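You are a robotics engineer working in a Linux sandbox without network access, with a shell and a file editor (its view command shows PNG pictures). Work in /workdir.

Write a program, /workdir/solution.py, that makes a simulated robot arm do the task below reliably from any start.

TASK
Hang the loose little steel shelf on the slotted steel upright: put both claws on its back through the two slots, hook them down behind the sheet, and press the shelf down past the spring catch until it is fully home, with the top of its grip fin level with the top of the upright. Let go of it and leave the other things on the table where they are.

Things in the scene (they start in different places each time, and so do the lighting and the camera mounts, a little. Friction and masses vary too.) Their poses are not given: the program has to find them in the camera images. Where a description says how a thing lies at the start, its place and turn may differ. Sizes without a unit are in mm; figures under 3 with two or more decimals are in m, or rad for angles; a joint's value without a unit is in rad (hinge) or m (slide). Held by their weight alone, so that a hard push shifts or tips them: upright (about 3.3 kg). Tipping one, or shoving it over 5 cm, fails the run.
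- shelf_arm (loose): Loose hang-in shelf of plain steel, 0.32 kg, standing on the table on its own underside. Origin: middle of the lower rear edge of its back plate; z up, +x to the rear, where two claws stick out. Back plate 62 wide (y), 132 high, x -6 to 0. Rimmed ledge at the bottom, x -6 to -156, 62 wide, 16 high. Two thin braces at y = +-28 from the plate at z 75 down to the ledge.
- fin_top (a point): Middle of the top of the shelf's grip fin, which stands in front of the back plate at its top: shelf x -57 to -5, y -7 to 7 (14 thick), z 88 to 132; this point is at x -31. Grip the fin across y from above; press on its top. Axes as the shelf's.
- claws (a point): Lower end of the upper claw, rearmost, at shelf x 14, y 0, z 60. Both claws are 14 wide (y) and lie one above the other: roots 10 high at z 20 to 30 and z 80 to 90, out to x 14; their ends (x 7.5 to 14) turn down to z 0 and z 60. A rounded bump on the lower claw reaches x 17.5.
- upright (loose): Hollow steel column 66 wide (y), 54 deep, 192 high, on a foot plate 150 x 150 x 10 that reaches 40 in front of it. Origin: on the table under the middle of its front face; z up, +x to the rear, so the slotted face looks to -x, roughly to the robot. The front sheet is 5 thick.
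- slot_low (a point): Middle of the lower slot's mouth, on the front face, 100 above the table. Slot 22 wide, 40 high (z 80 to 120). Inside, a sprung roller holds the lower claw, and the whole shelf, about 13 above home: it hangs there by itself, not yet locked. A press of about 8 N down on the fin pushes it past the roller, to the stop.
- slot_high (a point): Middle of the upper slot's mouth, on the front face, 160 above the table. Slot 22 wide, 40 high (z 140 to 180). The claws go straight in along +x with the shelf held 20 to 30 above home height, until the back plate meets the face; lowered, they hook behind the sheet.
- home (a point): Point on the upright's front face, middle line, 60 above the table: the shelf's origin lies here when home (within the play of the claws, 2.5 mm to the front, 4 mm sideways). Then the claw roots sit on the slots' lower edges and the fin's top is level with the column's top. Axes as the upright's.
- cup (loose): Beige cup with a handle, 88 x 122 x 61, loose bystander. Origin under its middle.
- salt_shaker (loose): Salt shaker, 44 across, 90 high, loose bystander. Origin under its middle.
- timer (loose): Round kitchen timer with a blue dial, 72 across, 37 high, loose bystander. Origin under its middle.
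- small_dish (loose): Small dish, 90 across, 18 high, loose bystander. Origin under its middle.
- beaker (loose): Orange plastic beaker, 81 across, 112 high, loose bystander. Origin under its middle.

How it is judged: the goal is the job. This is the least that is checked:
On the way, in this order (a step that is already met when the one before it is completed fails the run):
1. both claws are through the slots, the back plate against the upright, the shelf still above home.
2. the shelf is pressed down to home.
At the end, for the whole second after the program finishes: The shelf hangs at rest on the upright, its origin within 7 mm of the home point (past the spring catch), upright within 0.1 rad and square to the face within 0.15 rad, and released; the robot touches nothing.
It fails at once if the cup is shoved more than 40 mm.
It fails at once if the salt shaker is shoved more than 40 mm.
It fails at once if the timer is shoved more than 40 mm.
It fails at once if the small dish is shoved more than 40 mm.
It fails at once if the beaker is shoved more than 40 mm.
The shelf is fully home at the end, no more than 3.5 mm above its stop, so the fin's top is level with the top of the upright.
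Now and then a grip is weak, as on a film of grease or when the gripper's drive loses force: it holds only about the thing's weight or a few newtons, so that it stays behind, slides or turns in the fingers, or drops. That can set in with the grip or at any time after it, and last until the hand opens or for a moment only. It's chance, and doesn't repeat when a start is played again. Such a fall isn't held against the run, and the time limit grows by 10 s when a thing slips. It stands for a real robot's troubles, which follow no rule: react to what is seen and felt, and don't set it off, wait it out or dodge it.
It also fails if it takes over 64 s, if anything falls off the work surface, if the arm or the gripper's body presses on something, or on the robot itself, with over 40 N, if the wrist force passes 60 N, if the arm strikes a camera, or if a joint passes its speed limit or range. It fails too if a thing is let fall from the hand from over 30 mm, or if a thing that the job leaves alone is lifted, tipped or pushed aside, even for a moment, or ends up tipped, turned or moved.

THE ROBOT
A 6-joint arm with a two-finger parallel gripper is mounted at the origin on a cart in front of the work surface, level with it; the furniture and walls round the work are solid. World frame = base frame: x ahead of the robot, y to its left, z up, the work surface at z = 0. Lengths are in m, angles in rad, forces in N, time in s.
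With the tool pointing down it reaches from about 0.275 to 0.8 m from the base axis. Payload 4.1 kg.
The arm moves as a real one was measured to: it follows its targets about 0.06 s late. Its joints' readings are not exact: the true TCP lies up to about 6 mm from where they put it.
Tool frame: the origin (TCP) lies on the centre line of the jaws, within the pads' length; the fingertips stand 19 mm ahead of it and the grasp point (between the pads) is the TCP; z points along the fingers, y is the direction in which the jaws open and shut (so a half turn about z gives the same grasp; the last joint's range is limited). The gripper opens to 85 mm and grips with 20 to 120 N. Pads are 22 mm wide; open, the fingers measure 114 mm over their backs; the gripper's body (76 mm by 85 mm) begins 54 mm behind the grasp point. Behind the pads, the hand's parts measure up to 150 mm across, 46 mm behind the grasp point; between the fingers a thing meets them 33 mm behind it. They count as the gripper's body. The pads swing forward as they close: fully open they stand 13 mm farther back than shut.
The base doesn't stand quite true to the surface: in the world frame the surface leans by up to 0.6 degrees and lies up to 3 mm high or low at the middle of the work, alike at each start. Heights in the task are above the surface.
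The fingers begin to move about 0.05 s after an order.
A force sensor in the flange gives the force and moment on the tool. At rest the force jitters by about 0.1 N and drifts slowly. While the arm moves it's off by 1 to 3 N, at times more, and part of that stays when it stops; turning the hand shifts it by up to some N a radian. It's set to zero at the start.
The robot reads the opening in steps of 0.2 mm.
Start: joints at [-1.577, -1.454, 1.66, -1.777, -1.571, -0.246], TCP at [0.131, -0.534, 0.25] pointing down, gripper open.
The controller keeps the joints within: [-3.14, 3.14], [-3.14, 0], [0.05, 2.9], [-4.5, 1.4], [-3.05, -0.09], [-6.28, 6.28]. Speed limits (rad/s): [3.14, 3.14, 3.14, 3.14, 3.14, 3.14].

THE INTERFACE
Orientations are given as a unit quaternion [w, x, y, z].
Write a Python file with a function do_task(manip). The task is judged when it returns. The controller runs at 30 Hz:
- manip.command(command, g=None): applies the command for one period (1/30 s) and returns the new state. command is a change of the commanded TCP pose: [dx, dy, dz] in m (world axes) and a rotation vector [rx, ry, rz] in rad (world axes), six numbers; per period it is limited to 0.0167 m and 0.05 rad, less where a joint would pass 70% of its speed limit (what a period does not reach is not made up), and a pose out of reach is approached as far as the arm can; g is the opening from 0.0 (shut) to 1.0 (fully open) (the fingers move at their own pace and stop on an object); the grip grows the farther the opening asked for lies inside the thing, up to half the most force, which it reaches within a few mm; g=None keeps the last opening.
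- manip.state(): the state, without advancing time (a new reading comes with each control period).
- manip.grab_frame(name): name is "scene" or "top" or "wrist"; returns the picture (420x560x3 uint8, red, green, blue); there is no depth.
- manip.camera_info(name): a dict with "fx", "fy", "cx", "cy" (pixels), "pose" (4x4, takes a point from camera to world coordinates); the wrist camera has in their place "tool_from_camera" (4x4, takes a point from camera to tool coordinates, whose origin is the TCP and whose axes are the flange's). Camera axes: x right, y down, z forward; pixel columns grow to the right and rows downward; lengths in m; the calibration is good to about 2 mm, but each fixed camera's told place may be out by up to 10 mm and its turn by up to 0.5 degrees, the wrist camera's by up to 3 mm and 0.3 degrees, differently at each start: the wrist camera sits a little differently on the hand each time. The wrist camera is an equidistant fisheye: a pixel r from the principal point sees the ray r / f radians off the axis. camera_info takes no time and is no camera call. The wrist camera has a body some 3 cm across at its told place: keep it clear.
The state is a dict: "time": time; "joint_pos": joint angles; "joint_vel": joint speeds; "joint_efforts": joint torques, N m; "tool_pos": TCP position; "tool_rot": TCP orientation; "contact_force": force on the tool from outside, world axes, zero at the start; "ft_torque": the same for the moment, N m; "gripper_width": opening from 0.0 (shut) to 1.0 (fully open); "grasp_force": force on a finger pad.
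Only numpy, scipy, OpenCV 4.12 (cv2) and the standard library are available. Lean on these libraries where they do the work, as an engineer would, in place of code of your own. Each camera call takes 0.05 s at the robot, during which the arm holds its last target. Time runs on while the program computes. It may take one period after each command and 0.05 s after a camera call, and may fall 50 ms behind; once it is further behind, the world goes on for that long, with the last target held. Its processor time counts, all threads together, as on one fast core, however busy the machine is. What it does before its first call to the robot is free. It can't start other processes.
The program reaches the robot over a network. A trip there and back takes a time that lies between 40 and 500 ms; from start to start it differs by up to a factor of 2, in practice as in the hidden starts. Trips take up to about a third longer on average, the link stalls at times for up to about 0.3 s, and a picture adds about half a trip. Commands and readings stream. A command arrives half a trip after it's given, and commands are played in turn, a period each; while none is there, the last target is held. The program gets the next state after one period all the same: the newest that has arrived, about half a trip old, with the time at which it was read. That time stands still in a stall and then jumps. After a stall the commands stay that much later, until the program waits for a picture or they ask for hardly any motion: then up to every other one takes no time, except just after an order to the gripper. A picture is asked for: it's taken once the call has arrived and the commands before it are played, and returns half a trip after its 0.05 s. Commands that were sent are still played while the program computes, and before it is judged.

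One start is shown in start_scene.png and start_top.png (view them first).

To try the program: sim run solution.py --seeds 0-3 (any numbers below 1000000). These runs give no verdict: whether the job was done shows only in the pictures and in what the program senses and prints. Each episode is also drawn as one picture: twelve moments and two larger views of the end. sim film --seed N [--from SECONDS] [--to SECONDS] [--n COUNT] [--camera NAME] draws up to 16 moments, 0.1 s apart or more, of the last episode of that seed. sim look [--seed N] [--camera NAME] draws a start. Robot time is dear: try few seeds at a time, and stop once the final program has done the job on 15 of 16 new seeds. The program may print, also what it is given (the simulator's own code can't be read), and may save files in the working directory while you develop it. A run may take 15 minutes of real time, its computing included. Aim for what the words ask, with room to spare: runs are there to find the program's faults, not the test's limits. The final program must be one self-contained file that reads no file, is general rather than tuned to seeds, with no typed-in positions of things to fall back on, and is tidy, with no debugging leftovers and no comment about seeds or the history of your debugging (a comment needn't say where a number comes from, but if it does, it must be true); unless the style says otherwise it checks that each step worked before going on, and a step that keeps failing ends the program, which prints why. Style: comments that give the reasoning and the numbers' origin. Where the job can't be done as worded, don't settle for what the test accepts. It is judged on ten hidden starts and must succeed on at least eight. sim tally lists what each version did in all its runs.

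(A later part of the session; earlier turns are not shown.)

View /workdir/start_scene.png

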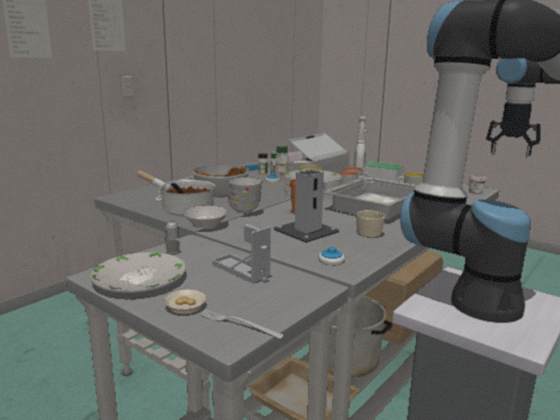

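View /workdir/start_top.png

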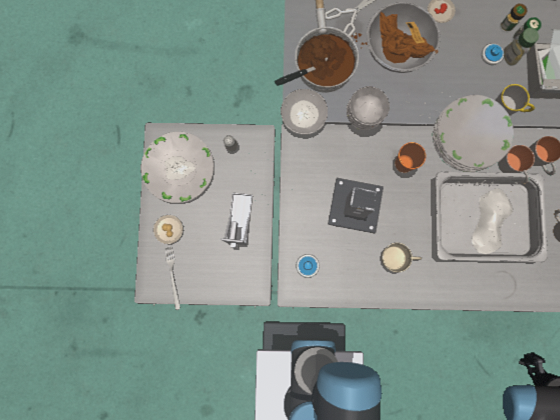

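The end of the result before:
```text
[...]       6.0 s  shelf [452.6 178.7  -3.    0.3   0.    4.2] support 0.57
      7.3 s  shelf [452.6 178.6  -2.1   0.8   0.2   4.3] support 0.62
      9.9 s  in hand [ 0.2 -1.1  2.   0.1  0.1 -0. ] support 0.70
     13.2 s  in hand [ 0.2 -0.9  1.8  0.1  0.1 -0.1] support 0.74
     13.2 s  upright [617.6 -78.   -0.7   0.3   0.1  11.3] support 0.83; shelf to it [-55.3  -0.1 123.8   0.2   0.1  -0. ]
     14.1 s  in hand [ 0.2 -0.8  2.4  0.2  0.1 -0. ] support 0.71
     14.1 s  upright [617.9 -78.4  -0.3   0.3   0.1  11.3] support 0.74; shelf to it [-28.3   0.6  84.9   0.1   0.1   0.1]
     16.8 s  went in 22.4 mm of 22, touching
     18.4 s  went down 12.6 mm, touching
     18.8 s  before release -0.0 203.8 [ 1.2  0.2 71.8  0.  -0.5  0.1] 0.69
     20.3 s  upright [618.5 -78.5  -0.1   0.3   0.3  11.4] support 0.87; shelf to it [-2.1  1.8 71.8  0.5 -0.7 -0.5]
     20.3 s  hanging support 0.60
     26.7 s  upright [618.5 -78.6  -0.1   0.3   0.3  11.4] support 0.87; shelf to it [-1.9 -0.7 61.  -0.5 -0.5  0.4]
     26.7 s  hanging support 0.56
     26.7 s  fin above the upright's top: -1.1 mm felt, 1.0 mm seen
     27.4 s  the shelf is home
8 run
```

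```bash
cd /workdir; cat > t5.py <<'E'
from dbg import *
def W(k): return [mk(p) for p in pickle.load(open(f'd/run_{k}.pkl','rb'))[1] if p['cam']=='wrist']
def P(*a): return pose(np.array(a[:3])*MM,np.array(a[3:])*DEG)
a=W('16050b3f');b=W('15ee7ad0')
U=P(615,-32.9,-.5,.1,.1,8.9);U2=P(585.6,-103.4,-1.2,-.2,.4,-1.1)
ims=[draw(a[0],[(UPRIGHT,U)]),draw(a[4],[(UPRIGHT,U)]),draw(a[5],[(UPRIGHT,U)]),draw(a[7],[(UPRIGHT,U)]),draw(b[-2],[(UPRIGHT,U2),(SHELF,U2@P(-2,1,73,0,-.7,0))]),draw(b[-1],[(UPRIGHT,U2),(SHELF,U2@P(-2,1,60,0,-.7,0))])]
ims=[i[0:900,500:1200] for i in ims]
cv2.imwrite('d/m.png',np.vstack([np.hstack(ims[:3]),np.hstack(ims[3:])]))
E
python3 t5.py
```

View /workdir/d/m.png

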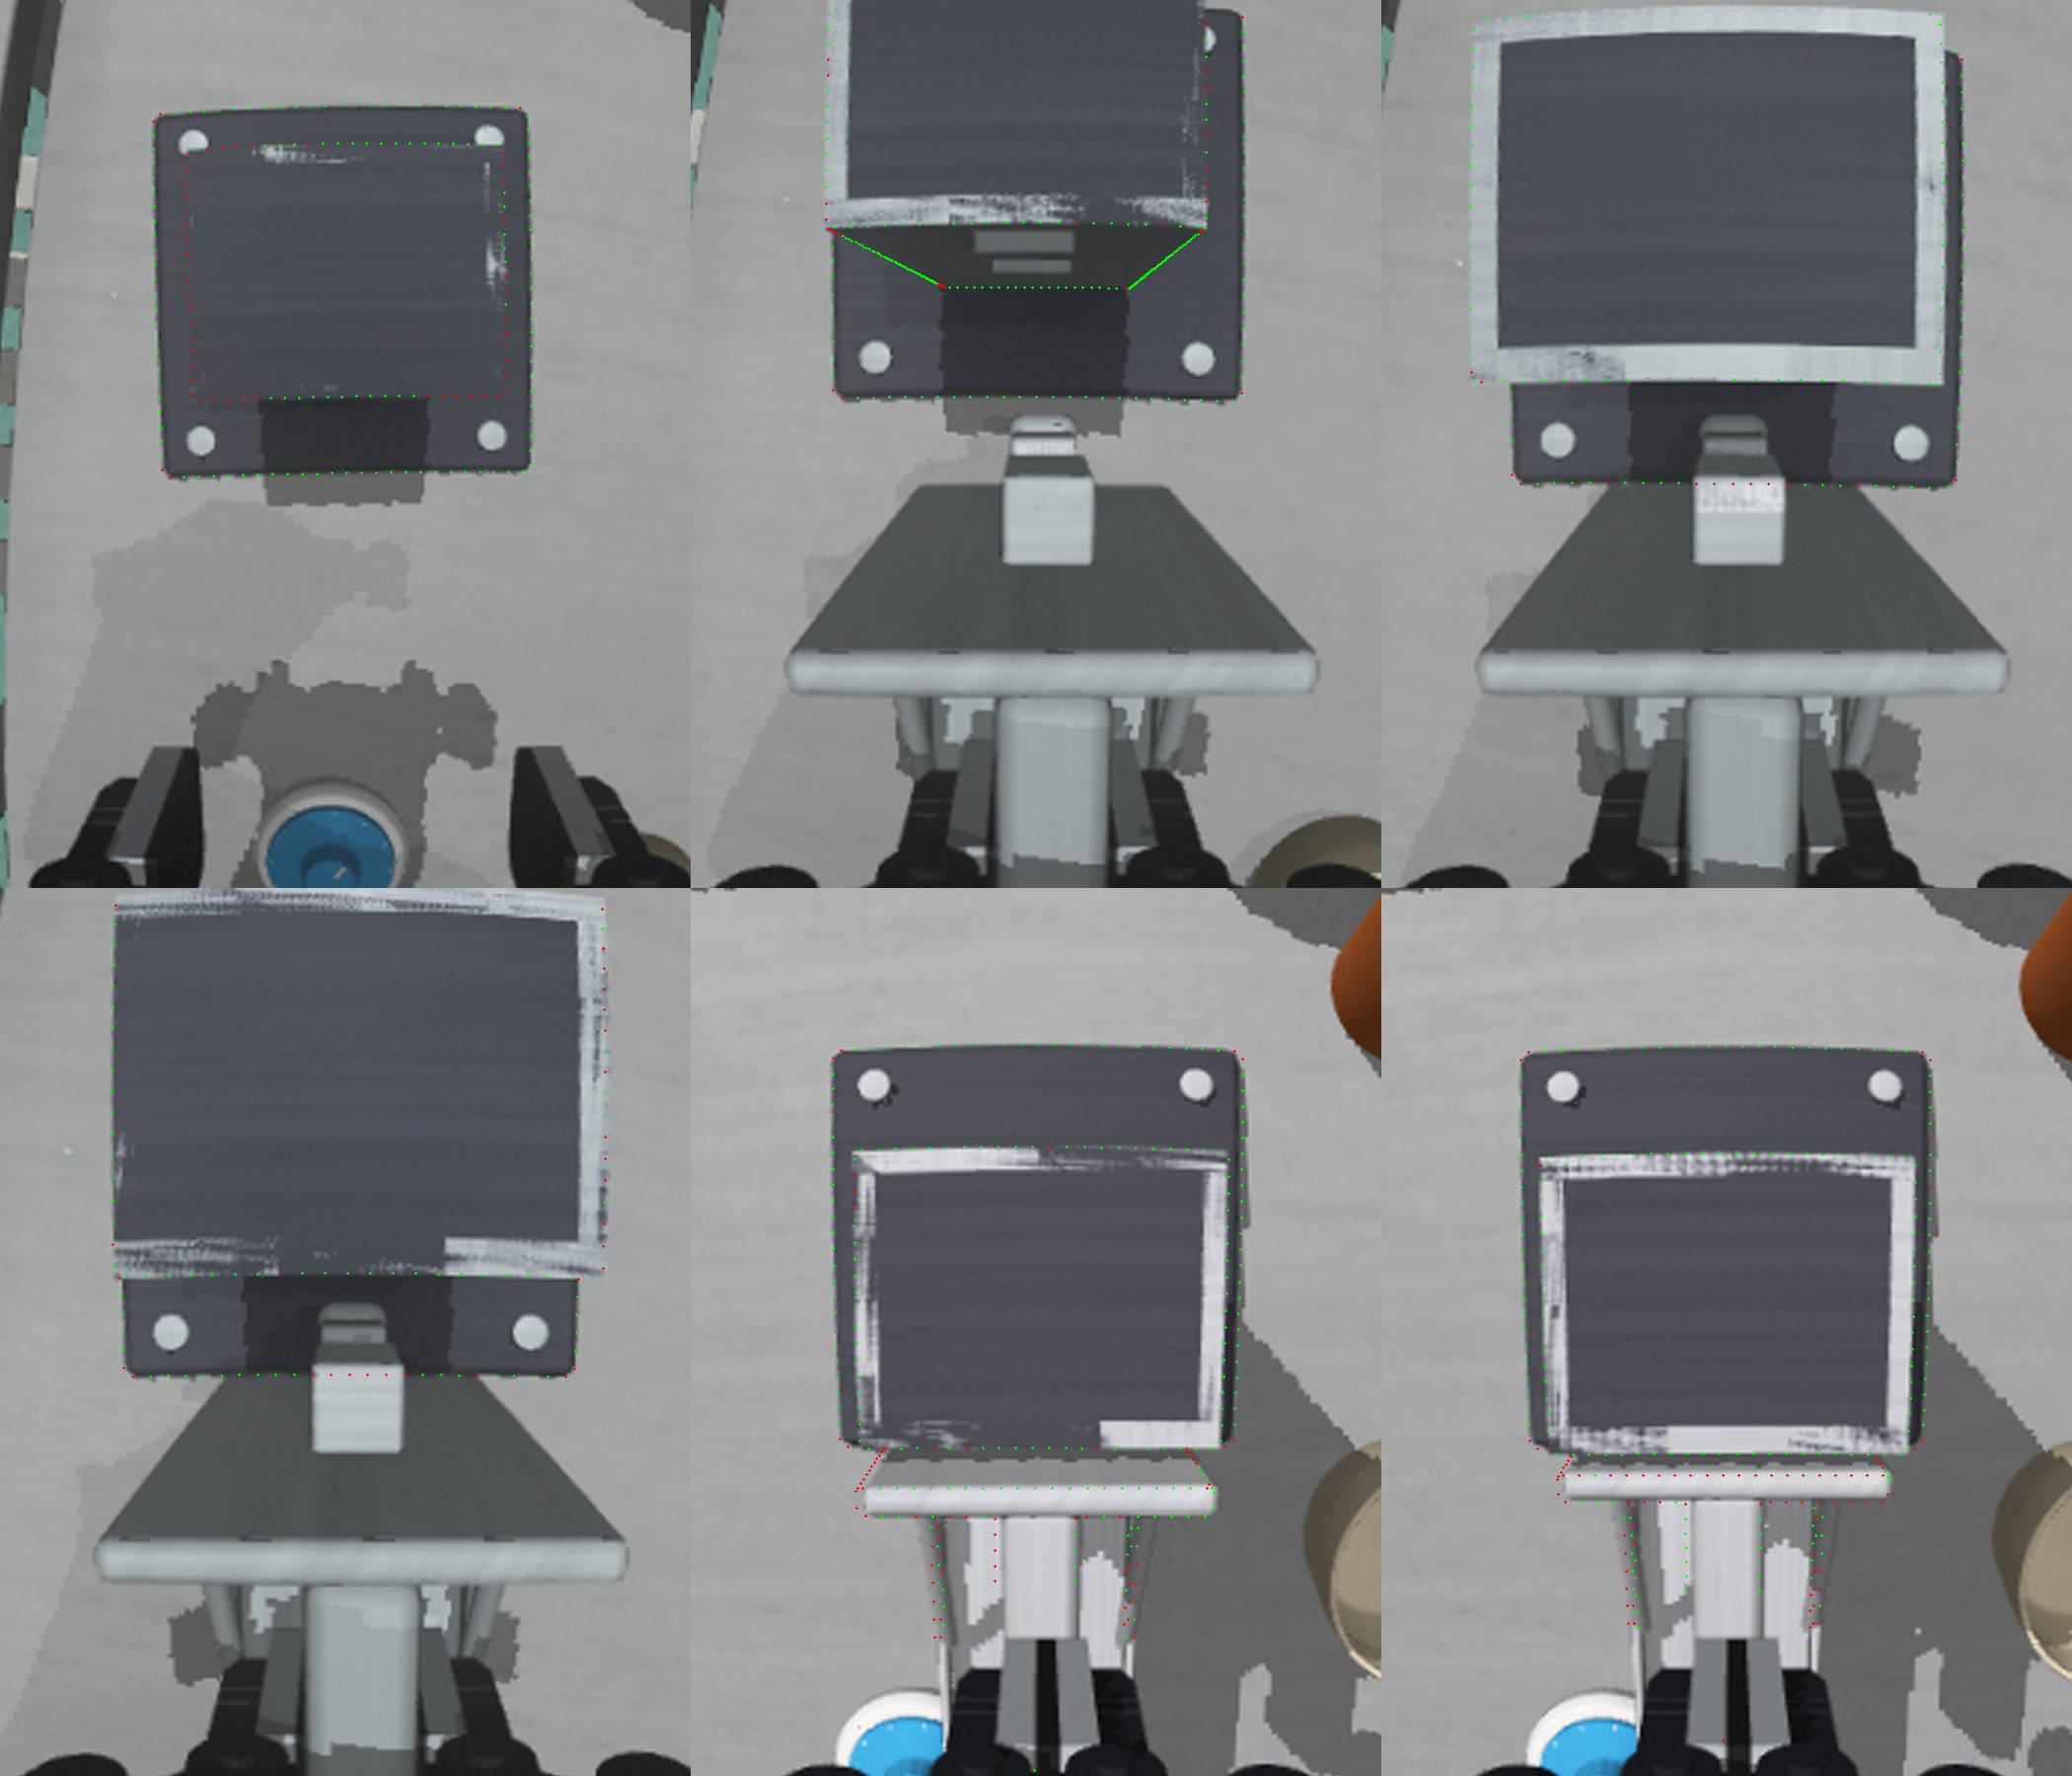

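```bash
cd /workdir; cat > ed.py <<'E'
s=open('solution.py').read()
def rep(a,b):
    global s
    assert a in s,a
    s=s.replace(a,b)
a=s.index('# Sizes are the task');b=s.index('# ------------------------------------------------------------------ vision')
s=s[:a]+'''# Sizes are the task's; edge radii, rim widths and the ledge's floor are estimated from wrist pictures.
SHELF_BOXES = [(-6, 0, -31, 31, 0, 132, 2, 3),                                         # back plate
               (-57, -5, -7, 7, 88, 132, 2, 3),                                        # fin
               (-156, -6, -31, 31, 0, 6, 0.5, 6), (-156, -154, -29, 29, 6, 16, 0, 6),  # ledge, front rim
               (-156, -6, -31, -29, 6, 16, 0, 6), (-156, -6, 29, 31, 6, 16, 0, 6),     # side rims
               (0, 14, -7, 7, 80, 90, 0.5, 2), (7.5, 14, -7, 7, 60, 80, 0.5, 4),       # upper claw
               (0, 14, -7, 7, 20, 30, 0.5, 3), (7.5, 14, -7, 7, 0, 20, 0.5, 6)]        # lower claw
SHELF = Model(SHELF_BOXES)
UPRIGHT = Model([(0, 54, -33, 33, 10, 192, 0, 3),     # column
                 (5, 50, -29, 29, 191, 192.3, 0, 3),  # its dark cap, inside the walls' often bright rim
                 (-40, 110, -75, 75, 0, 10, 2, 6)])   # foot plate

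# The ways the shelf can rest: a model with z up, and the shelf's own frame in that model's.
STANDING = [(SHELF, np.eye(4))]
ON_ITS_SIDE = [(Model([(*b[:2], *sorted((-side * b[4], -side * b[5])), *sorted((31 + side * b[2], 31 + side * b[3])),
                        *b[6:]) for b in SHELF_BOXES]), pose(31 * MM * Z, side * np.pi / 2 * X)) for side in (1, -1)]


'''+s[b:]
rep('''    """The best poses of a level part whose origin lies within half (x, y) of centre, best first.
''','''    """The best (score, pose) pairs for a level part whose origin lies within half (x, y) of centre.
''')
rep("score[:] = np.maximum(sums[0], 0) * np.maximum(-sums[1], 0)","score[:] = np.maximum(sums[0], 0) * np.maximum(-sums[1], 0) / np.count_nonzero(steps[:, :2], axis=0).prod()")
rep("found.append(pose((low[0] + i * cell, low[1] + j * cell, centre[2]), yaws[k] * Z))","found.append((scores[k, j, i], pose((low[0] + i * cell, low[1] + j * cell, centre[2]), yaws[k] * Z)))")
rep('''def fit(views''','''def search_shelf(view, postures, centre, half, cell, count):
    """The likeliest poses of the shelf, turned any way and in any of the postures, best first."""
    found = [(score, T @ frame) for model, frame in postures
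             for score, T in search(view, model, centre, half, cell, np.arange(0, 360, 4) * DEG, count)]
    return [T for _, T in sorted(found, key=lambda pair: -pair[0])[:count]]


def fit(views''')
a=s.index('# ------------------------------------------------------------------ the job')
s=s[:a]+'''# ------------------------------------------------------------------ the job

# The tool in the shelf's frame. The pads (22 wide) lie on the fin near the shelf's centre of mass;
# the fingertips stay above the braces, and the fin's top stays 13 mm short of the palm.
GRIP = at(-36, 0, 112) @ DOWN
AJAR = 50 * MM          # 18 mm to spare on each side of the fin
FIRM = 30               # N on a pad; a sound grip reads about 60
LOOK_HEIGHT = 0.27      # of the TCP: the fingertips pass 6 cm over the upright
FIN_TOP = 132           # mm above the shelf's origin
FINGERTIP = 19          # mm ahead of the TCP
# Heights of the shelf's underside above the table, mm.
CARRY = 125             # over the tallest bystander, the beaker (112)
ENTRY = 85              # the middle of the 20 to 30 above home at which the claws go in
CAUGHT = 73             # resting on the roller
HOME = 60

TRUSTED = 0.43          # least support; right fits measured 0.47 to 0.9, fits to clutter below 0.4
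# How far a first guess may be off: along x, y, z (mm) and about them (degrees).
ON_TABLE = (10, 10, 4, 0.7, 0.7, 5)
ASKEW = (10, 10, 10, 8, 8, 8)       # after a fall the shelf may lean on something
IN_HAND = (10, 2, 8, 0.7, 6, 0.7)   # between flat pads it can only slide and pitch
HANGING = (3, 3, 3, 1, 1.5, 2)
SEEN_BEFORE = (4, 4, 2, 0.5, 0.5, 2)

# All that the arm can reach ahead of it: centre, half sizes, and the top camera's pixel on the table.
WORKSPACE = np.array([0.53, 0, 0]), (0.27, 0.55), 3 * MM
MIDDLE = np.array([-60, 0, 40]) * MM  # of the shelf


def show(T):
    return np.r_[T[:3, 3] / MM, rotvec_of(T) / DEG].round(1)


def shift_between(A, B):
    """How far the shelf's claws lie apart in two poses of it."""
    claws = MM * np.array([(14, 0, 0), (14, 0, 90)])
    return norm(apply(A, claws) - apply(B, claws), axis=1).max()


def stands(shelf):
    return shelf[2, 2] > np.cos(30 * DEG)


class Job:
    def __init__(self, manip):
        self.arm = Arm(manip)
        self.parked = self.arm.target  # here the arm hides nothing from the top camera
        self.upright = None            # its pose in the world
        self.spot = None               # where the shelf stood at first: a place known to be free
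        self.held = None               # the shelf's pose in the tool frame

    def say(self, text):
        print(f"{self.arm.state['time']:5.1f} s  {text}")

    # ---- finding things

    def look_down_from(self, point, yaw):
        """A wrist picture from high above the point."""
        radius = np.hypot(*point[:2])
        xy = point[:2] * np.clip(radius, 0.31, 0.76) / radius  # well within the arm's reach
        if self.arm.target[2, 3] < LOOK_HEIGHT - 0.03:
            self.arm.rise_to(LOOK_HEIGHT)
        self.arm.move(pose((*xy, LOOK_HEIGHT), yaw * Z) @ DOWN, opening=AJAR)
        return self.arm.look()

    def find_upright(self, top):
        # It faces roughly to the robot; beyond 45 degrees its square foot would be ambiguous.
        for _, guess in search(top, UPRIGHT, *WORKSPACE, np.arange(-40, 41, 4) * DEG, 3):
            view = self.look_down_from(apply(guess, -90 * MM * X), yaw_of(guess))
            yaws = yaw_of(guess) + np.arange(-8, 9, 2) * DEG
            # 4 cm covers the top camera's error: 10 mm, and 0.5 degrees at 1.5 m.
            starts = [T for _, T in search(view, UPRIGHT, guess[:3, 3], (0.04, 0.04), 2 * MM, yaws, 3)]
            self.upright, support = best_fit([view], UPRIGHT, starts, ON_TABLE)
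            self.say(f"upright {show(self.upright)} support {support:.2f}")
            if support > TRUSTED:
                return
        raise Failed("the upright was not found")

    def shelf_near(self, guess, fallen):
        """The shelf's pose if the wrist camera finds it near the pose guess, else None."""
        others = [(UPRIGHT, self.upright)]
        postures, spread, half = (STANDING + ON_ITS_SIDE, ASKEW, 0.27) if fallen else (STANDING, ON_TABLE, 0.17)
        middle = apply(guess, MIDDLE)
        view = self.look_down_from(middle, yaw_of(guess))
        starts = search_shelf(view, postures, np.r_[middle[:2], self.upright[2, 3]], (half, half), 2.5 * MM, 6)
        shelf, support = best_fit([view], SHELF, starts, spread, others)
        self.say(f"shelf {show(shelf)} support {support:.2f}")
        if support < TRUSTED:
            return None
        views = [view]
        if shift_between(shelf, guess) > 50 * MM or abs(wrap(yaw_of(shelf) - yaw_of(guess))) > 15 * DEG:
            views = [self.look_down_from(apply(shelf, MIDDLE), yaw_of(shelf))]  # travel and turn up high
            shelf, _ = fit(views, SHELF, shelf, spread, (6, 4, 2.5, 1.5, 1), others)
        if stands(shelf):  # a look from just over the fin confirms it, and gives its height by parallax
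            self.arm.move(shelf @ at(0, 0, 55) @ GRIP)
            views.append(self.arm.look())
            shelf, _ = fit(views, SHELF, shelf, spread, others=others)
        shelf, support = fit(views[-1:], SHELF, shelf, (3, 3, 1, 0.5, 0.5, 2), (2, 1), others)
        self.say(f"shelf {show(shelf)} support {support:.2f}")
        return shelf if support > TRUSTED else None

    def find_shelf(self, top, fallen=False):
        """Try the top camera's likeliest places in turn: it sees the shelf only 20 pixels wide."""
        tried = []
        for guess in search_shelf(top, STANDING + ON_ITS_SIDE if fallen else STANDING, *WORKSPACE, 15):
            middle = apply(guess, MIDDLE)
            if len(tried) < 4 and all(norm(middle - other) > 0.08 for other in tried):
                tried.append(middle)
                shelf = self.shelf_near(guess, fallen)
                if shelf is not None:
                    return shelf
        raise Failed("the shelf was not found on the table, standing or on its side")

    def find_again(self):
        """Look for the shelf under the hand, and failing that in the top camera."""
        arm = self.arm
        shelf = self.shelf_near(levelled(arm.target @ inv(GRIP)), fallen=True)
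        if shelf is None:
            arm.rise_to(LOOK_HEIGHT)
            arm.move(self.parked)
            shelf = self.find_shelf(arm.look("top"), fallen=True)
        return shelf

    def measure_upright(self, view, shelf):
        # Starting level as well keeps an error of tilt from being handed on from look to look.
        starts = [self.upright, levelled(self.upright)]
        upright, support = best_fit([view], UPRIGHT, starts, SEEN_BEFORE, [(SHELF, shelf)])
        if support < TRUSTED:  # nudged, perhaps, by the shelf
            yaws = yaw_of(upright) + np.arange(-10, 11, 2) * DEG
            starts = [T for _, T in search(view, UPRIGHT, self.upright[:3, 3], (0.03, 0.03), 2 * MM, yaws, 3)]
            upright, support = best_fit([view], UPRIGHT, starts, SEEN_BEFORE, [(SHELF, shelf)])
        self.say(f"upright {show(upright)} support {support:.2f}; shelf to it {show(inv(upright) @ shelf)}")
        if support < TRUSTED:
            raise Failed("the upright is not where it was")
        self.upright = upright

    def measure_held(self, view):
        """Update the shelf's pose in the hand; returns how far its claws have moved."""
        others = [(UPRIGHT, self.upright)]
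        shelf, support = fit([view], SHELF, view.tool @ self.held, IN_HAND, others=others)
        if support < 0.6 or shift_between(shelf, view.tool @ self.held) > 3 * MM:
            # It may have slipped beyond the fit's reach: try it pitched about the pads and sunk.
            starts = [view.tool @ pose(rotvec=pitch * DEG * Y) @ at(0, 0, sunk) @ inv(GRIP)
                      for pitch in range(-24, 25, 6) for sunk in (0, 10, 20, 30)]
            shelf, support = best_fit([view], SHELF, starts + [shelf], IN_HAND, others)
        self.say(f"in hand {show(GRIP @ inv(view.tool) @ shelf)} support {support:.2f}")
        if support < TRUSTED:
            raise Failed("the shelf is not seen in the hand")
        before, self.held = self.held, inv(view.tool) @ shelf
        return shift_between(before, self.held)

    def seen_hanging(self):
        """Rise clear of the fin and look: the shelf's pose relative to the upright if it hangs
        there, else None. From in front of the fin the camera sees the ledge as well."""
        arm = self.arm
        over_fin = self.upright @ at(-55, 0, CAUGHT + FIN_TOP + FINGERTIP + 10) @ DOWN
        arm.rise_to(over_fin[2, 3], speed=0.15)
        arm.move(over_fin, opening=AJAR)
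        view = arm.look()
        starts = [self.upright @ at(-2, y, z) for y in (-3, 0, 3) for z in (HOME, CAUGHT)]
        shelf, support = best_fit([view], SHELF, starts, HANGING, [(UPRIGHT, self.upright)])
        self.measure_upright(view, shelf)
        self.say(f"hanging support {support:.2f}")
        hanging = inv(self.upright) @ shelf
        return hanging if support > TRUSTED and hanging[0, 3] > -7 * MM else None

    # ---- from the table to the upright

    @property
    def holding(self):
        return 10 * MM < self.arm.opening < 18 * MM  # the fin is 14 thick

    def check_grip(self):
        if not self.holding:
            raise Failed("the shelf is not between the fingers")

    def from_column(self, pts):
        """The least distance of world points from the column."""
        pts = apply(inv(self.upright), pts)
        return norm(pts - np.clip(pts, *UPRIGHT.boxes[0].T), axis=1).min()

    def pick(self, shelf):
        """Grip the fin, and lift a little to see that the shelf comes along."""
        arm = self.arm
        if not arm.descend(shelf @ GRIP, 10):
            raise Failed("the fingers met something on the way to the fin")
        self.held = inv(GRIP)
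        arm.set_opening(0)
        self.check_grip()
        arm.rise_to(arm.target[2, 3] + 15 * MM)
        # Some mm are the camera mount's error, which shows once the pads have centred the fin.
        if self.measure_held(arm.look()) > 7 * MM:
            raise Failed("the shelf did not come up with the hand")
        if arm.state["grasp_force"] < FIRM:
            raise Failed("the grip is weak")

    def carry(self, place):
        """Bring the shelf level over place, at a height that clears everything but the upright.
        The route is the simplest that keeps 30 mm from that: turning the short or the long way,
        directly or by a point in front of the face where the ledge (125 from the grip) can swing."""
        arm = self.arm
        lowest = apply(arm.target @ self.held, SHELF.pts)[:, 2].min()
        arm.rise_to(arm.target[2, 3] + self.upright[2, 3] + CARRY * MM - lowest, speed=0.2, watch=self.check_grip)
        start, goal = arm.target, place @ at(0, 0, CARRY) @ inv(self.held)
        via = start.copy()
        via[:2, 3] = apply(self.upright, -190 * MM * X)[:2]
        routes = [[(start, goal, long_way)] for long_way in (False, True)]
        routes += [[(start, via, False), (via, goal, long_way)] for long_way in (False, True)]

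        def room(route):
            paths = [arm.path(end, begin, long_way)[0] for begin, end, long_way in route]
            swept = [apply(along(share) @ self.held, SHELF.pts[::4]) for along in paths for share in np.arange(3, 21) / 20]
            return min(self.from_column(np.vstack(swept)), 30 * MM)

        for _, end, long_way in max(routes, key=room):
            arm.move(end, speed=0.25, long_way=long_way, watch=self.check_grip)

    def line_up(self):
        """Hold the shelf square before the slots, its plate 22 mm from the face. It goes on only
        when a look shows it lined up, and still where the look before had it in the hand."""
        arm = self.arm
        for _ in range(5):
            view = arm.look()
            self.check_grip()
            moved = self.measure_held(view)
            slip = self.held @ GRIP
            if norm(slip[:3, 3]) > 14 * MM or norm(rotvec_of(slip)) > 10 * DEG:  # the pads begin to leave the fin
                raise Failed("the shelf has slipped too far in the fingers")
            self.measure_upright(view, view.tool @ self.held)
            waiting = self.upright @ at(-28, 0, ENTRY)  # the longer claw stays 10 mm from the face
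            if moved < 2.5 * MM and shift_between(view.tool @ self.held, waiting) < 3 * MM:
                arm.move(waiting @ at(6, 0, 0) @ inv(self.held))
                return
            arm.move(waiting @ inv(self.held), speed=0.15, watch=self.check_grip)
        raise Failed("the shelf keeps shifting in the fingers")

    def hook(self):
        """Claws in until the plate meets the face, then down onto the roller."""
        arm = self.arm
        inward, up = self.upright[:3, 0], self.upright[:3, 2]
        # 4 N: the upright would tip at about 14 N (32 N of weight, a lever of 9 cm, pushed at 20 cm).
        gone, touched = arm.push(inward, 26 * MM, 4)
        self.say(f"went in {gone / MM:.1f} mm of 22, {'touching' if touched else 'without a touch'}")
        self.check_grip()
        if gone < 18 * MM:  # a claw on the face stops it 14 mm or more short
            raise Failed("the claws did not go through the slots")
        gone, _ = arm.push(-up, (ENTRY - CAUGHT + 1) * MM, 6)
        self.say(f"went down {gone / MM:.1f} mm")
        if gone < 8.5 * MM:  # a claw's end on the slot's edge stops it after 5 mm
            raise Failed("the claws did not go down behind the sheet")
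        # A weak grip would let the hand go on without the shelf, so look before letting go.
        view = arm.look()
        shelf, support = fit([view], SHELF, view.tool @ self.held, IN_HAND, others=[(UPRIGHT, self.upright)])
        hooked = inv(self.upright) @ shelf
        x, _, z = apply(hooked, FIN_TOP * MM * Z) / MM  # the plate's top: the column hides the rest
        self.say(f"before release {x:.1f} {z:.1f} {show(hooked)} {support:.2f}")
        if support < TRUSTED or x < -5 or z > FIN_TOP + CAUGHT + 4 or norm(rotvec_of(hooked)) > 7 * DEG:
            raise Failed("the shelf did not follow the hand onto the upright")

    def hang(self, shelf):
        """One try at getting the shelf from the table onto the upright: its pose there, or None.
        Either way the hand ends empty."""
        try:
            if stands(shelf):
                self.pick(shelf)
                self.carry(self.upright @ at(-55, 0, 0))
                self.line_up()
                self.hook()
            else:
                self.stand_up(shelf)
                return None
        except Failed as why:
            self.say(f"this try failed: {why}")
            if self.holding:
                with suppress(Failed):  # should it drop on the way, it is looked for all the same
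                    self.put_back()
        self.arm.set_opening(35 * MM)
        at_slots = norm((self.upright @ at(0, 0, CAUGHT) @ GRIP - self.arm.target)[:3, 3]) < 30 * MM
        return self.seen_hanging() if at_slots else None

    # ---- pressing it home

    def feel_down(self, x, y, height, limit):
        """Lower the shut fingertips at x, y of the upright from height (all mm) until they bear
        with limit; returns the height at which they did."""
        arm = self.arm
        clear = CAUGHT + FIN_TOP + 7
        over = self.upright @ at(x, y, clear + FINGERTIP) @ DOWN
        arm.rise_to(over[2, 3])
        arm.move(over)
        arm.set_opening(0)
        arm.move(over @ at(0, 0, max(clear - height, 0)))
        if not arm.push(-self.upright[:3, 2], (height - HOME - FIN_TOP + 10) * MM, limit)[1]:
            raise Failed("the fingertips met nothing where they were to press")
        return (inv(self.upright) @ arm.target)[2, 3] / MM - FINGERTIP

    def press(self, hanging):
        """Press on the fin's top until it is level with the upright's. Both are felt with the same
        fingertips, which measures the step between them better than the camera can."""
        top = self.feel_down(27, 26, HOME + FIN_TOP + 7, 4)  # over the column's side wall
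        for _ in range(3):
            # Near the plate and over the foot, so that the press neither levers the shelf out nor
            # tips the upright; 16 N is twice what the catch needs.
            proud = self.feel_down(-22, hanging[1, 3] / MM, CAUGHT + FIN_TOP + 7, 16) - top
            hanging = self.seen_hanging()
            if hanging is None:
                raise Failed("after the press the shelf is not seen on the upright")
            seen = hanging[2, 3] / MM - HOME
            self.say(f"fin above the upright's top: {proud:.1f} mm felt, {seen:.1f} mm seen")
            # Level reads about -1, the fingertips being pressed harder on the fin. The look only
            # has to tell that the shelf did not spring back onto the roller.
            if -3 < proud < 1 and seen < (CAUGHT - HOME) / 2:
                return
        raise Failed("the shelf will not go fully home")

    # ---- after a slip

    def set_down(self, place):
        if self.arm.descend(place @ at(0, 0, 8) @ inv(self.held), 7):
            self.arm.push(-Z, 20 * MM, 5)

    def put_back(self):
        """Stand a badly held shelf on the table, for a fresh grip."""
        arm = self.arm
        with suppress(Failed):  # else the last pose seen must do; all moves down are guarded
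            self.measure_held(arm.look())
        x, y, z = (inv(self.upright) @ arm.target @ self.held)[:3, 3] / MM
        if z < 30:  # hardly lifted yet
            arm.push(-Z, (max(z, 0) + 4) * MM, 5)
            return
        if -20 < x < 15 and abs(y) < 20:  # the claws may be in the slots
            arm.push(Z, max(ENTRY - z, 0) * MM, 8)
            if arm.push(-self.upright[:3, 0], (min(x, 0) + 28) * MM, 6)[1]:
                return  # they hold behind the sheet, so it can be let go here
        self.carry(self.spot)
        self.set_down(self.spot)

    def stand_up(self, shelf):
        """Grip a shelf that lies on its side by the upper top corner of its back plate, turn it a
        quarter and stand it down. The hand leans one way to take it and the other way to leave it."""
        arm = self.arm
        side = np.sign(shelf[2, 1])

        def grip_leaning(lean):
            # Jaws across the plate, camera uppermost; the pads stay 5 mm or more above the fin.
            ahead = -side * np.cos(lean) * Y - np.sin(lean) * Z
            camera = side * np.sin(lean) * Y - np.cos(lean) * Z
            grip = at(-3, side * 34, 116)
            grip[:3, :3] = np.c_[camera, np.cross(ahead, camera), ahead]
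            return grip

        def room(plan):
            # The hand and wrist, 30 cm long, must clear the column and stay within the arm's reach.
            grip, place = plan
            axis = np.outer(np.linspace(0.06, 0.3, 9), -Z)
            pts = np.vstack([apply(T @ grip, axis) for T in (shelf, place)])
            radius = np.hypot(pts[:, 0], pts[:, 1])
            return min(self.from_column(pts) - 0.07, radius.min() - 0.25, 0.8 - radius.max(), 0.03)

        where_it_lies = pose((*apply(shelf, 31 * MM * Z)[:2], self.upright[2, 3]), yaw_of(shelf) * Z)
        plans = [(grip_leaning(lean * DEG), place) for place in (where_it_lies, self.spot) for lean in (40, 25)]
        grip, place = max(plans, key=room)
        if room((grip, place)) < 0:
            raise Failed("the shelf lies on its side where the hand has no room to stand it up")
        self.say("the shelf lies on its side: standing it up")
        high = LOOK_HEIGHT - 0.02  # the shelf swings up to 13 cm below the TCP

        def over(T, z):
            return pose((z - T[2, 3]) * Z) @ T

        before = shelf @ grip @ at(0, 0, -40)
        arm.move(over(before, high), opening=30 * MM)
        arm.move(before)
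        if not arm.descend(shelf @ grip, 10):
            raise Failed("the fingers met something on the way to the plate")
        arm.set_opening(0)
        self.held = inv(grip)

        def still_held():
            if not 3 * MM < arm.opening < 10 * MM:  # the plate is 6 thick
                raise Failed("the plate is not between the fingers")

        arm.rise_to(high, speed=0.2, watch=still_held)
        arm.move(over(place @ grip, high), speed=0.2, watch=still_held)
        self.set_down(place)
        arm.set_opening(30 * MM)
        arm.move(arm.target @ at(0, 0, -50))

    def run(self):
        top = self.arm.look("top")
        self.find_upright(top)
        shelf = self.spot = self.find_shelf(top)
        for tries_left in (3, 2, 1, 0):
            hanging = self.hang(shelf)
            if hanging is not None:
                break
            if not tries_left:
                raise Failed("four tries did not get the shelf onto the upright")
            shelf = self.find_again()
        self.press(hanging)
        self.say("the shelf is home and the hand is clear of it")


def do_task(manip):
    try:
        Job(manip).run()
    except Failed as why:
        print(f"Stopped: {why}.")
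'''
rep('''        self.move(pose(max(z - self.target[2, 3], 0) * Z) @ self.target, **options)''','''        if z > self.target[2, 3]:
            self.move(pose((z - self.target[2, 3]) * Z) @ self.target, **options)''')
rep('''        info = self.manip.camera_info(name)
        if name != "wrist":
            return View(self.manip.grab_frame(name), info)
''','''        info = self.manip.camera_info(name)
        if name != "wrist":
            return View(self.manip.grab_frame(name), info)
''')
open('solution.py','w').write(s)
E
python3 ed.py
cat > t6.py <<'E'
from dbg import *
def W(k): return [mk(p) for p in pickle.load(open(f'd/run_{k}.pkl','rb'))[1]]
for k in '1746fffe 16ac9d74 178dee8d 174bb0b3 15f03f5b 16050b3f 16c85312 15ee7ad0 1629125d 176be281 15f4f23f'.split():
    V=W(k);g=search(V[0],UPRIGHT,*WORKSPACE,np.arange(-40,41,4)*DEG,3)[0][1]
    U,q=best_fit([V[1]],UPRIGHT,[T for _,T in search(V[1],UPRIGHT,g[:3,3],(.04,.04),2*MM,yaw_of(g)+np.arange(-8,9,2)*DEG,3)],ON_TABLE)
    o=f'{k} {sp(U)[2:4].round(1)} {q:.2f}'
    for v in V[5:]:
        U,q=best_fit([v],UPRIGHT,[U,levelled(U)],SEEN_BEFORE,[(SHELF,v.tool@inv(GRIP))] if v not in V[-2:] else [(SHELF,U@at(-2,0,66))]);o+=f' | {sp(U)[2:4].round(1)} {q:.2f}'
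    print(o)
    st=[U @ at(-2, y, z) for y in (-3, 0, 3) for z in (HOME, CAUGHT)]
    print('     ',[(sp(inv(U)@T)[:3].round(1),round(q,2)) for T,q in [best_fit([v],SHELF,st,HANGING,[(UPRIGHT,U)]) for v in (V[1],V[-2],V[-1])]])
V=W('165eea83')
for v in V[5:]:
    if v.tool is None: print([sp(T).round() for T in search_shelf(v,STANDING+ON_ITS_SIDE,*WORKSPACE,3)]);continue
    t=time.process_time();st=search_shelf(v,STANDING+ON_ITS_SIDE,np.r_[v.tool[:2,3],0],(.27,.27),2.5*MM,6);T,q=best_fit([v],SHELF,st,ASKEW);print(sp(T),q,time.process_time()-t)
E
python3 t6.py
```

```text
1746fffe [0.1 0.1] 0.75 | [-0.6  0.2] 0.87 | [-0.7  0.1] 0.63 | [-0.1  0.3] 0.56 | [-0.4  0.3] 0.90
      [(array([-2.9, -0.2, 60.9]), np.float64(0.11)), (array([-3. , -1.4, 71.8]), np.float64(0.56)), (array([-2. , -0.7, 57.7]), np.float64(0.58))]
16ac9d74 [-1.1 -0.2] 0.72 | [-1.  -0.2] 0.80 | [-1.3 -0.1] 0.82 | [-1.  -0.2] 0.77 | [-1.2 -0.1] 0.85
      [(array([-1.9, -4.2, 73.9]), np.float64(0.15)), (array([-2.5, -1.6, 71.8]), np.float64(0.61)), (array([-2.8, -1.3, 59.6]), np.float64(0.63))]
178dee8d [-0.3  0.2] 0.76 | [-0.3  0.2] 0.90 | [0.3 0.2] 0.47 | [0.5 0.2] 0.90 | [0.6 0.3] 0.80
      [(array([-3.1,  3.1, 73.4]), np.float64(0.15)), (array([-3. ,  2.5, 72.6]), np.float64(0.49)), (array([-2.3,  2.5, 59.4]), np.float64(0.48))]
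174bb0b3 [-0.4 -1.1] 0.66 | [-0.4  0.1] 0.77 | [-0.5  0.1] 0.80 | [-0.3  0.1] 0.58 | [-0.3  0.1] 0.92 | [-0.5  0.1] 0.77
      [(array([-3.3, -5.7, 71.9]), np.float64(0.22)), (array([-2.9, -1.1, 72.9]), np.float64(0.58)), (array([-1.8,  0.8, 59.3]), np.float64(0.61))]
15f03f5b [ 0.4 -0.2] 0.72 | [-0.5 -0. ] 0.75 | [-0.5 -0.1] 0.70 | [-0.2 -0.1] 0.54 | [-0.5 -0.1] 0.76 | [-0.2 -0.1] 0.62
      [(array([-1.1, -0.5, 58.1]), np.float64(0.18)), (array([-2.4, -0.3, 71.7]), np.float64(0.62)), (array([-2.3,  2.2, 59.7]), np.float64(0.64))]
16050b3f [-0.1 -1.3] 0.55 | [-0.4  0.1] 0.79 | [0.1 0.2] 0.89 | [-0.  0.] 0.73 | [0.  0.1] 0.64 | [0.2 0.1] 0.90 | [-0.   0.1] 0.67 | [-0.   0.1] 0.78
      [(array([-2.2, -2. , 73.9]), np.float64(0.16)), (array([-2.7, -1.6, 73.5]), np.float64(0.61)), (array([-2.2,  1.9, 57.8]), np.float64(0.6))]
16c85312 [-2.6 -1.7] 0.53 | [-3.   0.1] 0.69 | [-2.4  0.1] 0.54 | [-2.2  0.2] 0.71 | [-1.9  0.2] 0.76 | [-2.4  0.2] 0.79
      [(array([-0.8, -1.6, 60.4]), np.float64(0.12)), (array([-2.5,  0.1, 72.2]), np.float64(0.57)), (array([-2.6,  2.4, 60.3]), np.float64(0.57))]
15ee7ad0 [-1.3 -1. ] 0.56 | [-2.1 -0.2] 0.84 | [-1.8 -0.1] 0.49 | [-1.8 -0.2] 0.79 | [-1.8 -0.2] 0.77 | [-1.5 -0.2] 0.86
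      [(array([ 1.3,  4.6, 61. ]), np.float64(0.12)), (array([-2.9, -0.3, 70.7]), np.float64(0.61)), (array([-2. , -1.4, 58.6]), np.float64(0.58))]
1629125d [0.7 1.6] 0.59 | [0.8 0.2] 0.77 | [1.2 0.2] 0.56 | [1.2 0.2] 0.89 | [1.1 0.2] 0.83 | [0.9 0.2] 0.81
      [(array([-0.3, -4.2, 59.8]), np.float64(0.18)), (array([-2.6,  2.2, 72.4]), np.float64(0.67)), (array([-2.4, -0.2, 59. ]), np.float64(0.65))]
176be281 [0. 1.] 0.65 | [ 0.3 -0.1] 0.72 | [0.4 0. ] 0.63 | [ 0.8 -0. ] 0.86 | [ 0.8 -0.1] 0.80 | [ 0.5 -0.1] 0.82
      [(array([-3.1,  0.8, 59.9]), np.float64(0.16)), (array([-2.7, -0.5, 72.5]), np.float64(0.56)), (array([-2.4,  0.5, 59.5]), np.float64(0.54))]
15f4f23f [-0.4  0.3] 0.56 | [-0.6  0.3] 0.80 | [-0.3  0.3] 0.80 | [-0.2  0.3] 0.87 | [-0.3  0.3] 0.90 | [-0.4  0.3] 0.87
      [(array([-0.6, -2.2, 60.2]), np.float64(0.17)), (array([-2.6, -0.7, 72.5]), np.float64(0.61)), (array([-2.6, -0.4, 59.8]), np.float64(0.57))]
[ 593.78  124.25   30.75  -90.79    0.63 -125.65] 0.672413412361454 0.9322752190000001
[array([ 596.,  116.,   31.,  -90.,    0., -128.]), array([ 590.,   98.,   31.,  -90.,    0., -120.]), array([ 452., -376.,   31.,  -90.,    0.,  180.])]
[ 593.61  120.08   34.65  -92.36    0.5  -126.  ] 0.7084970715481772 0.9084487699999997
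[ 436.01 -405.1    28.85   96.4     8.07   92.08] 0.4445897086932711 0.9054823680000013
[ 440.09 -365.82   35.85  -94.87   -0.99 -178.61] 0.5334464112698073 0.927415237
[831.84 118.87  28.44 -83.94   0.46   1.23] 0.32273109633579733 0.915745213000001
```

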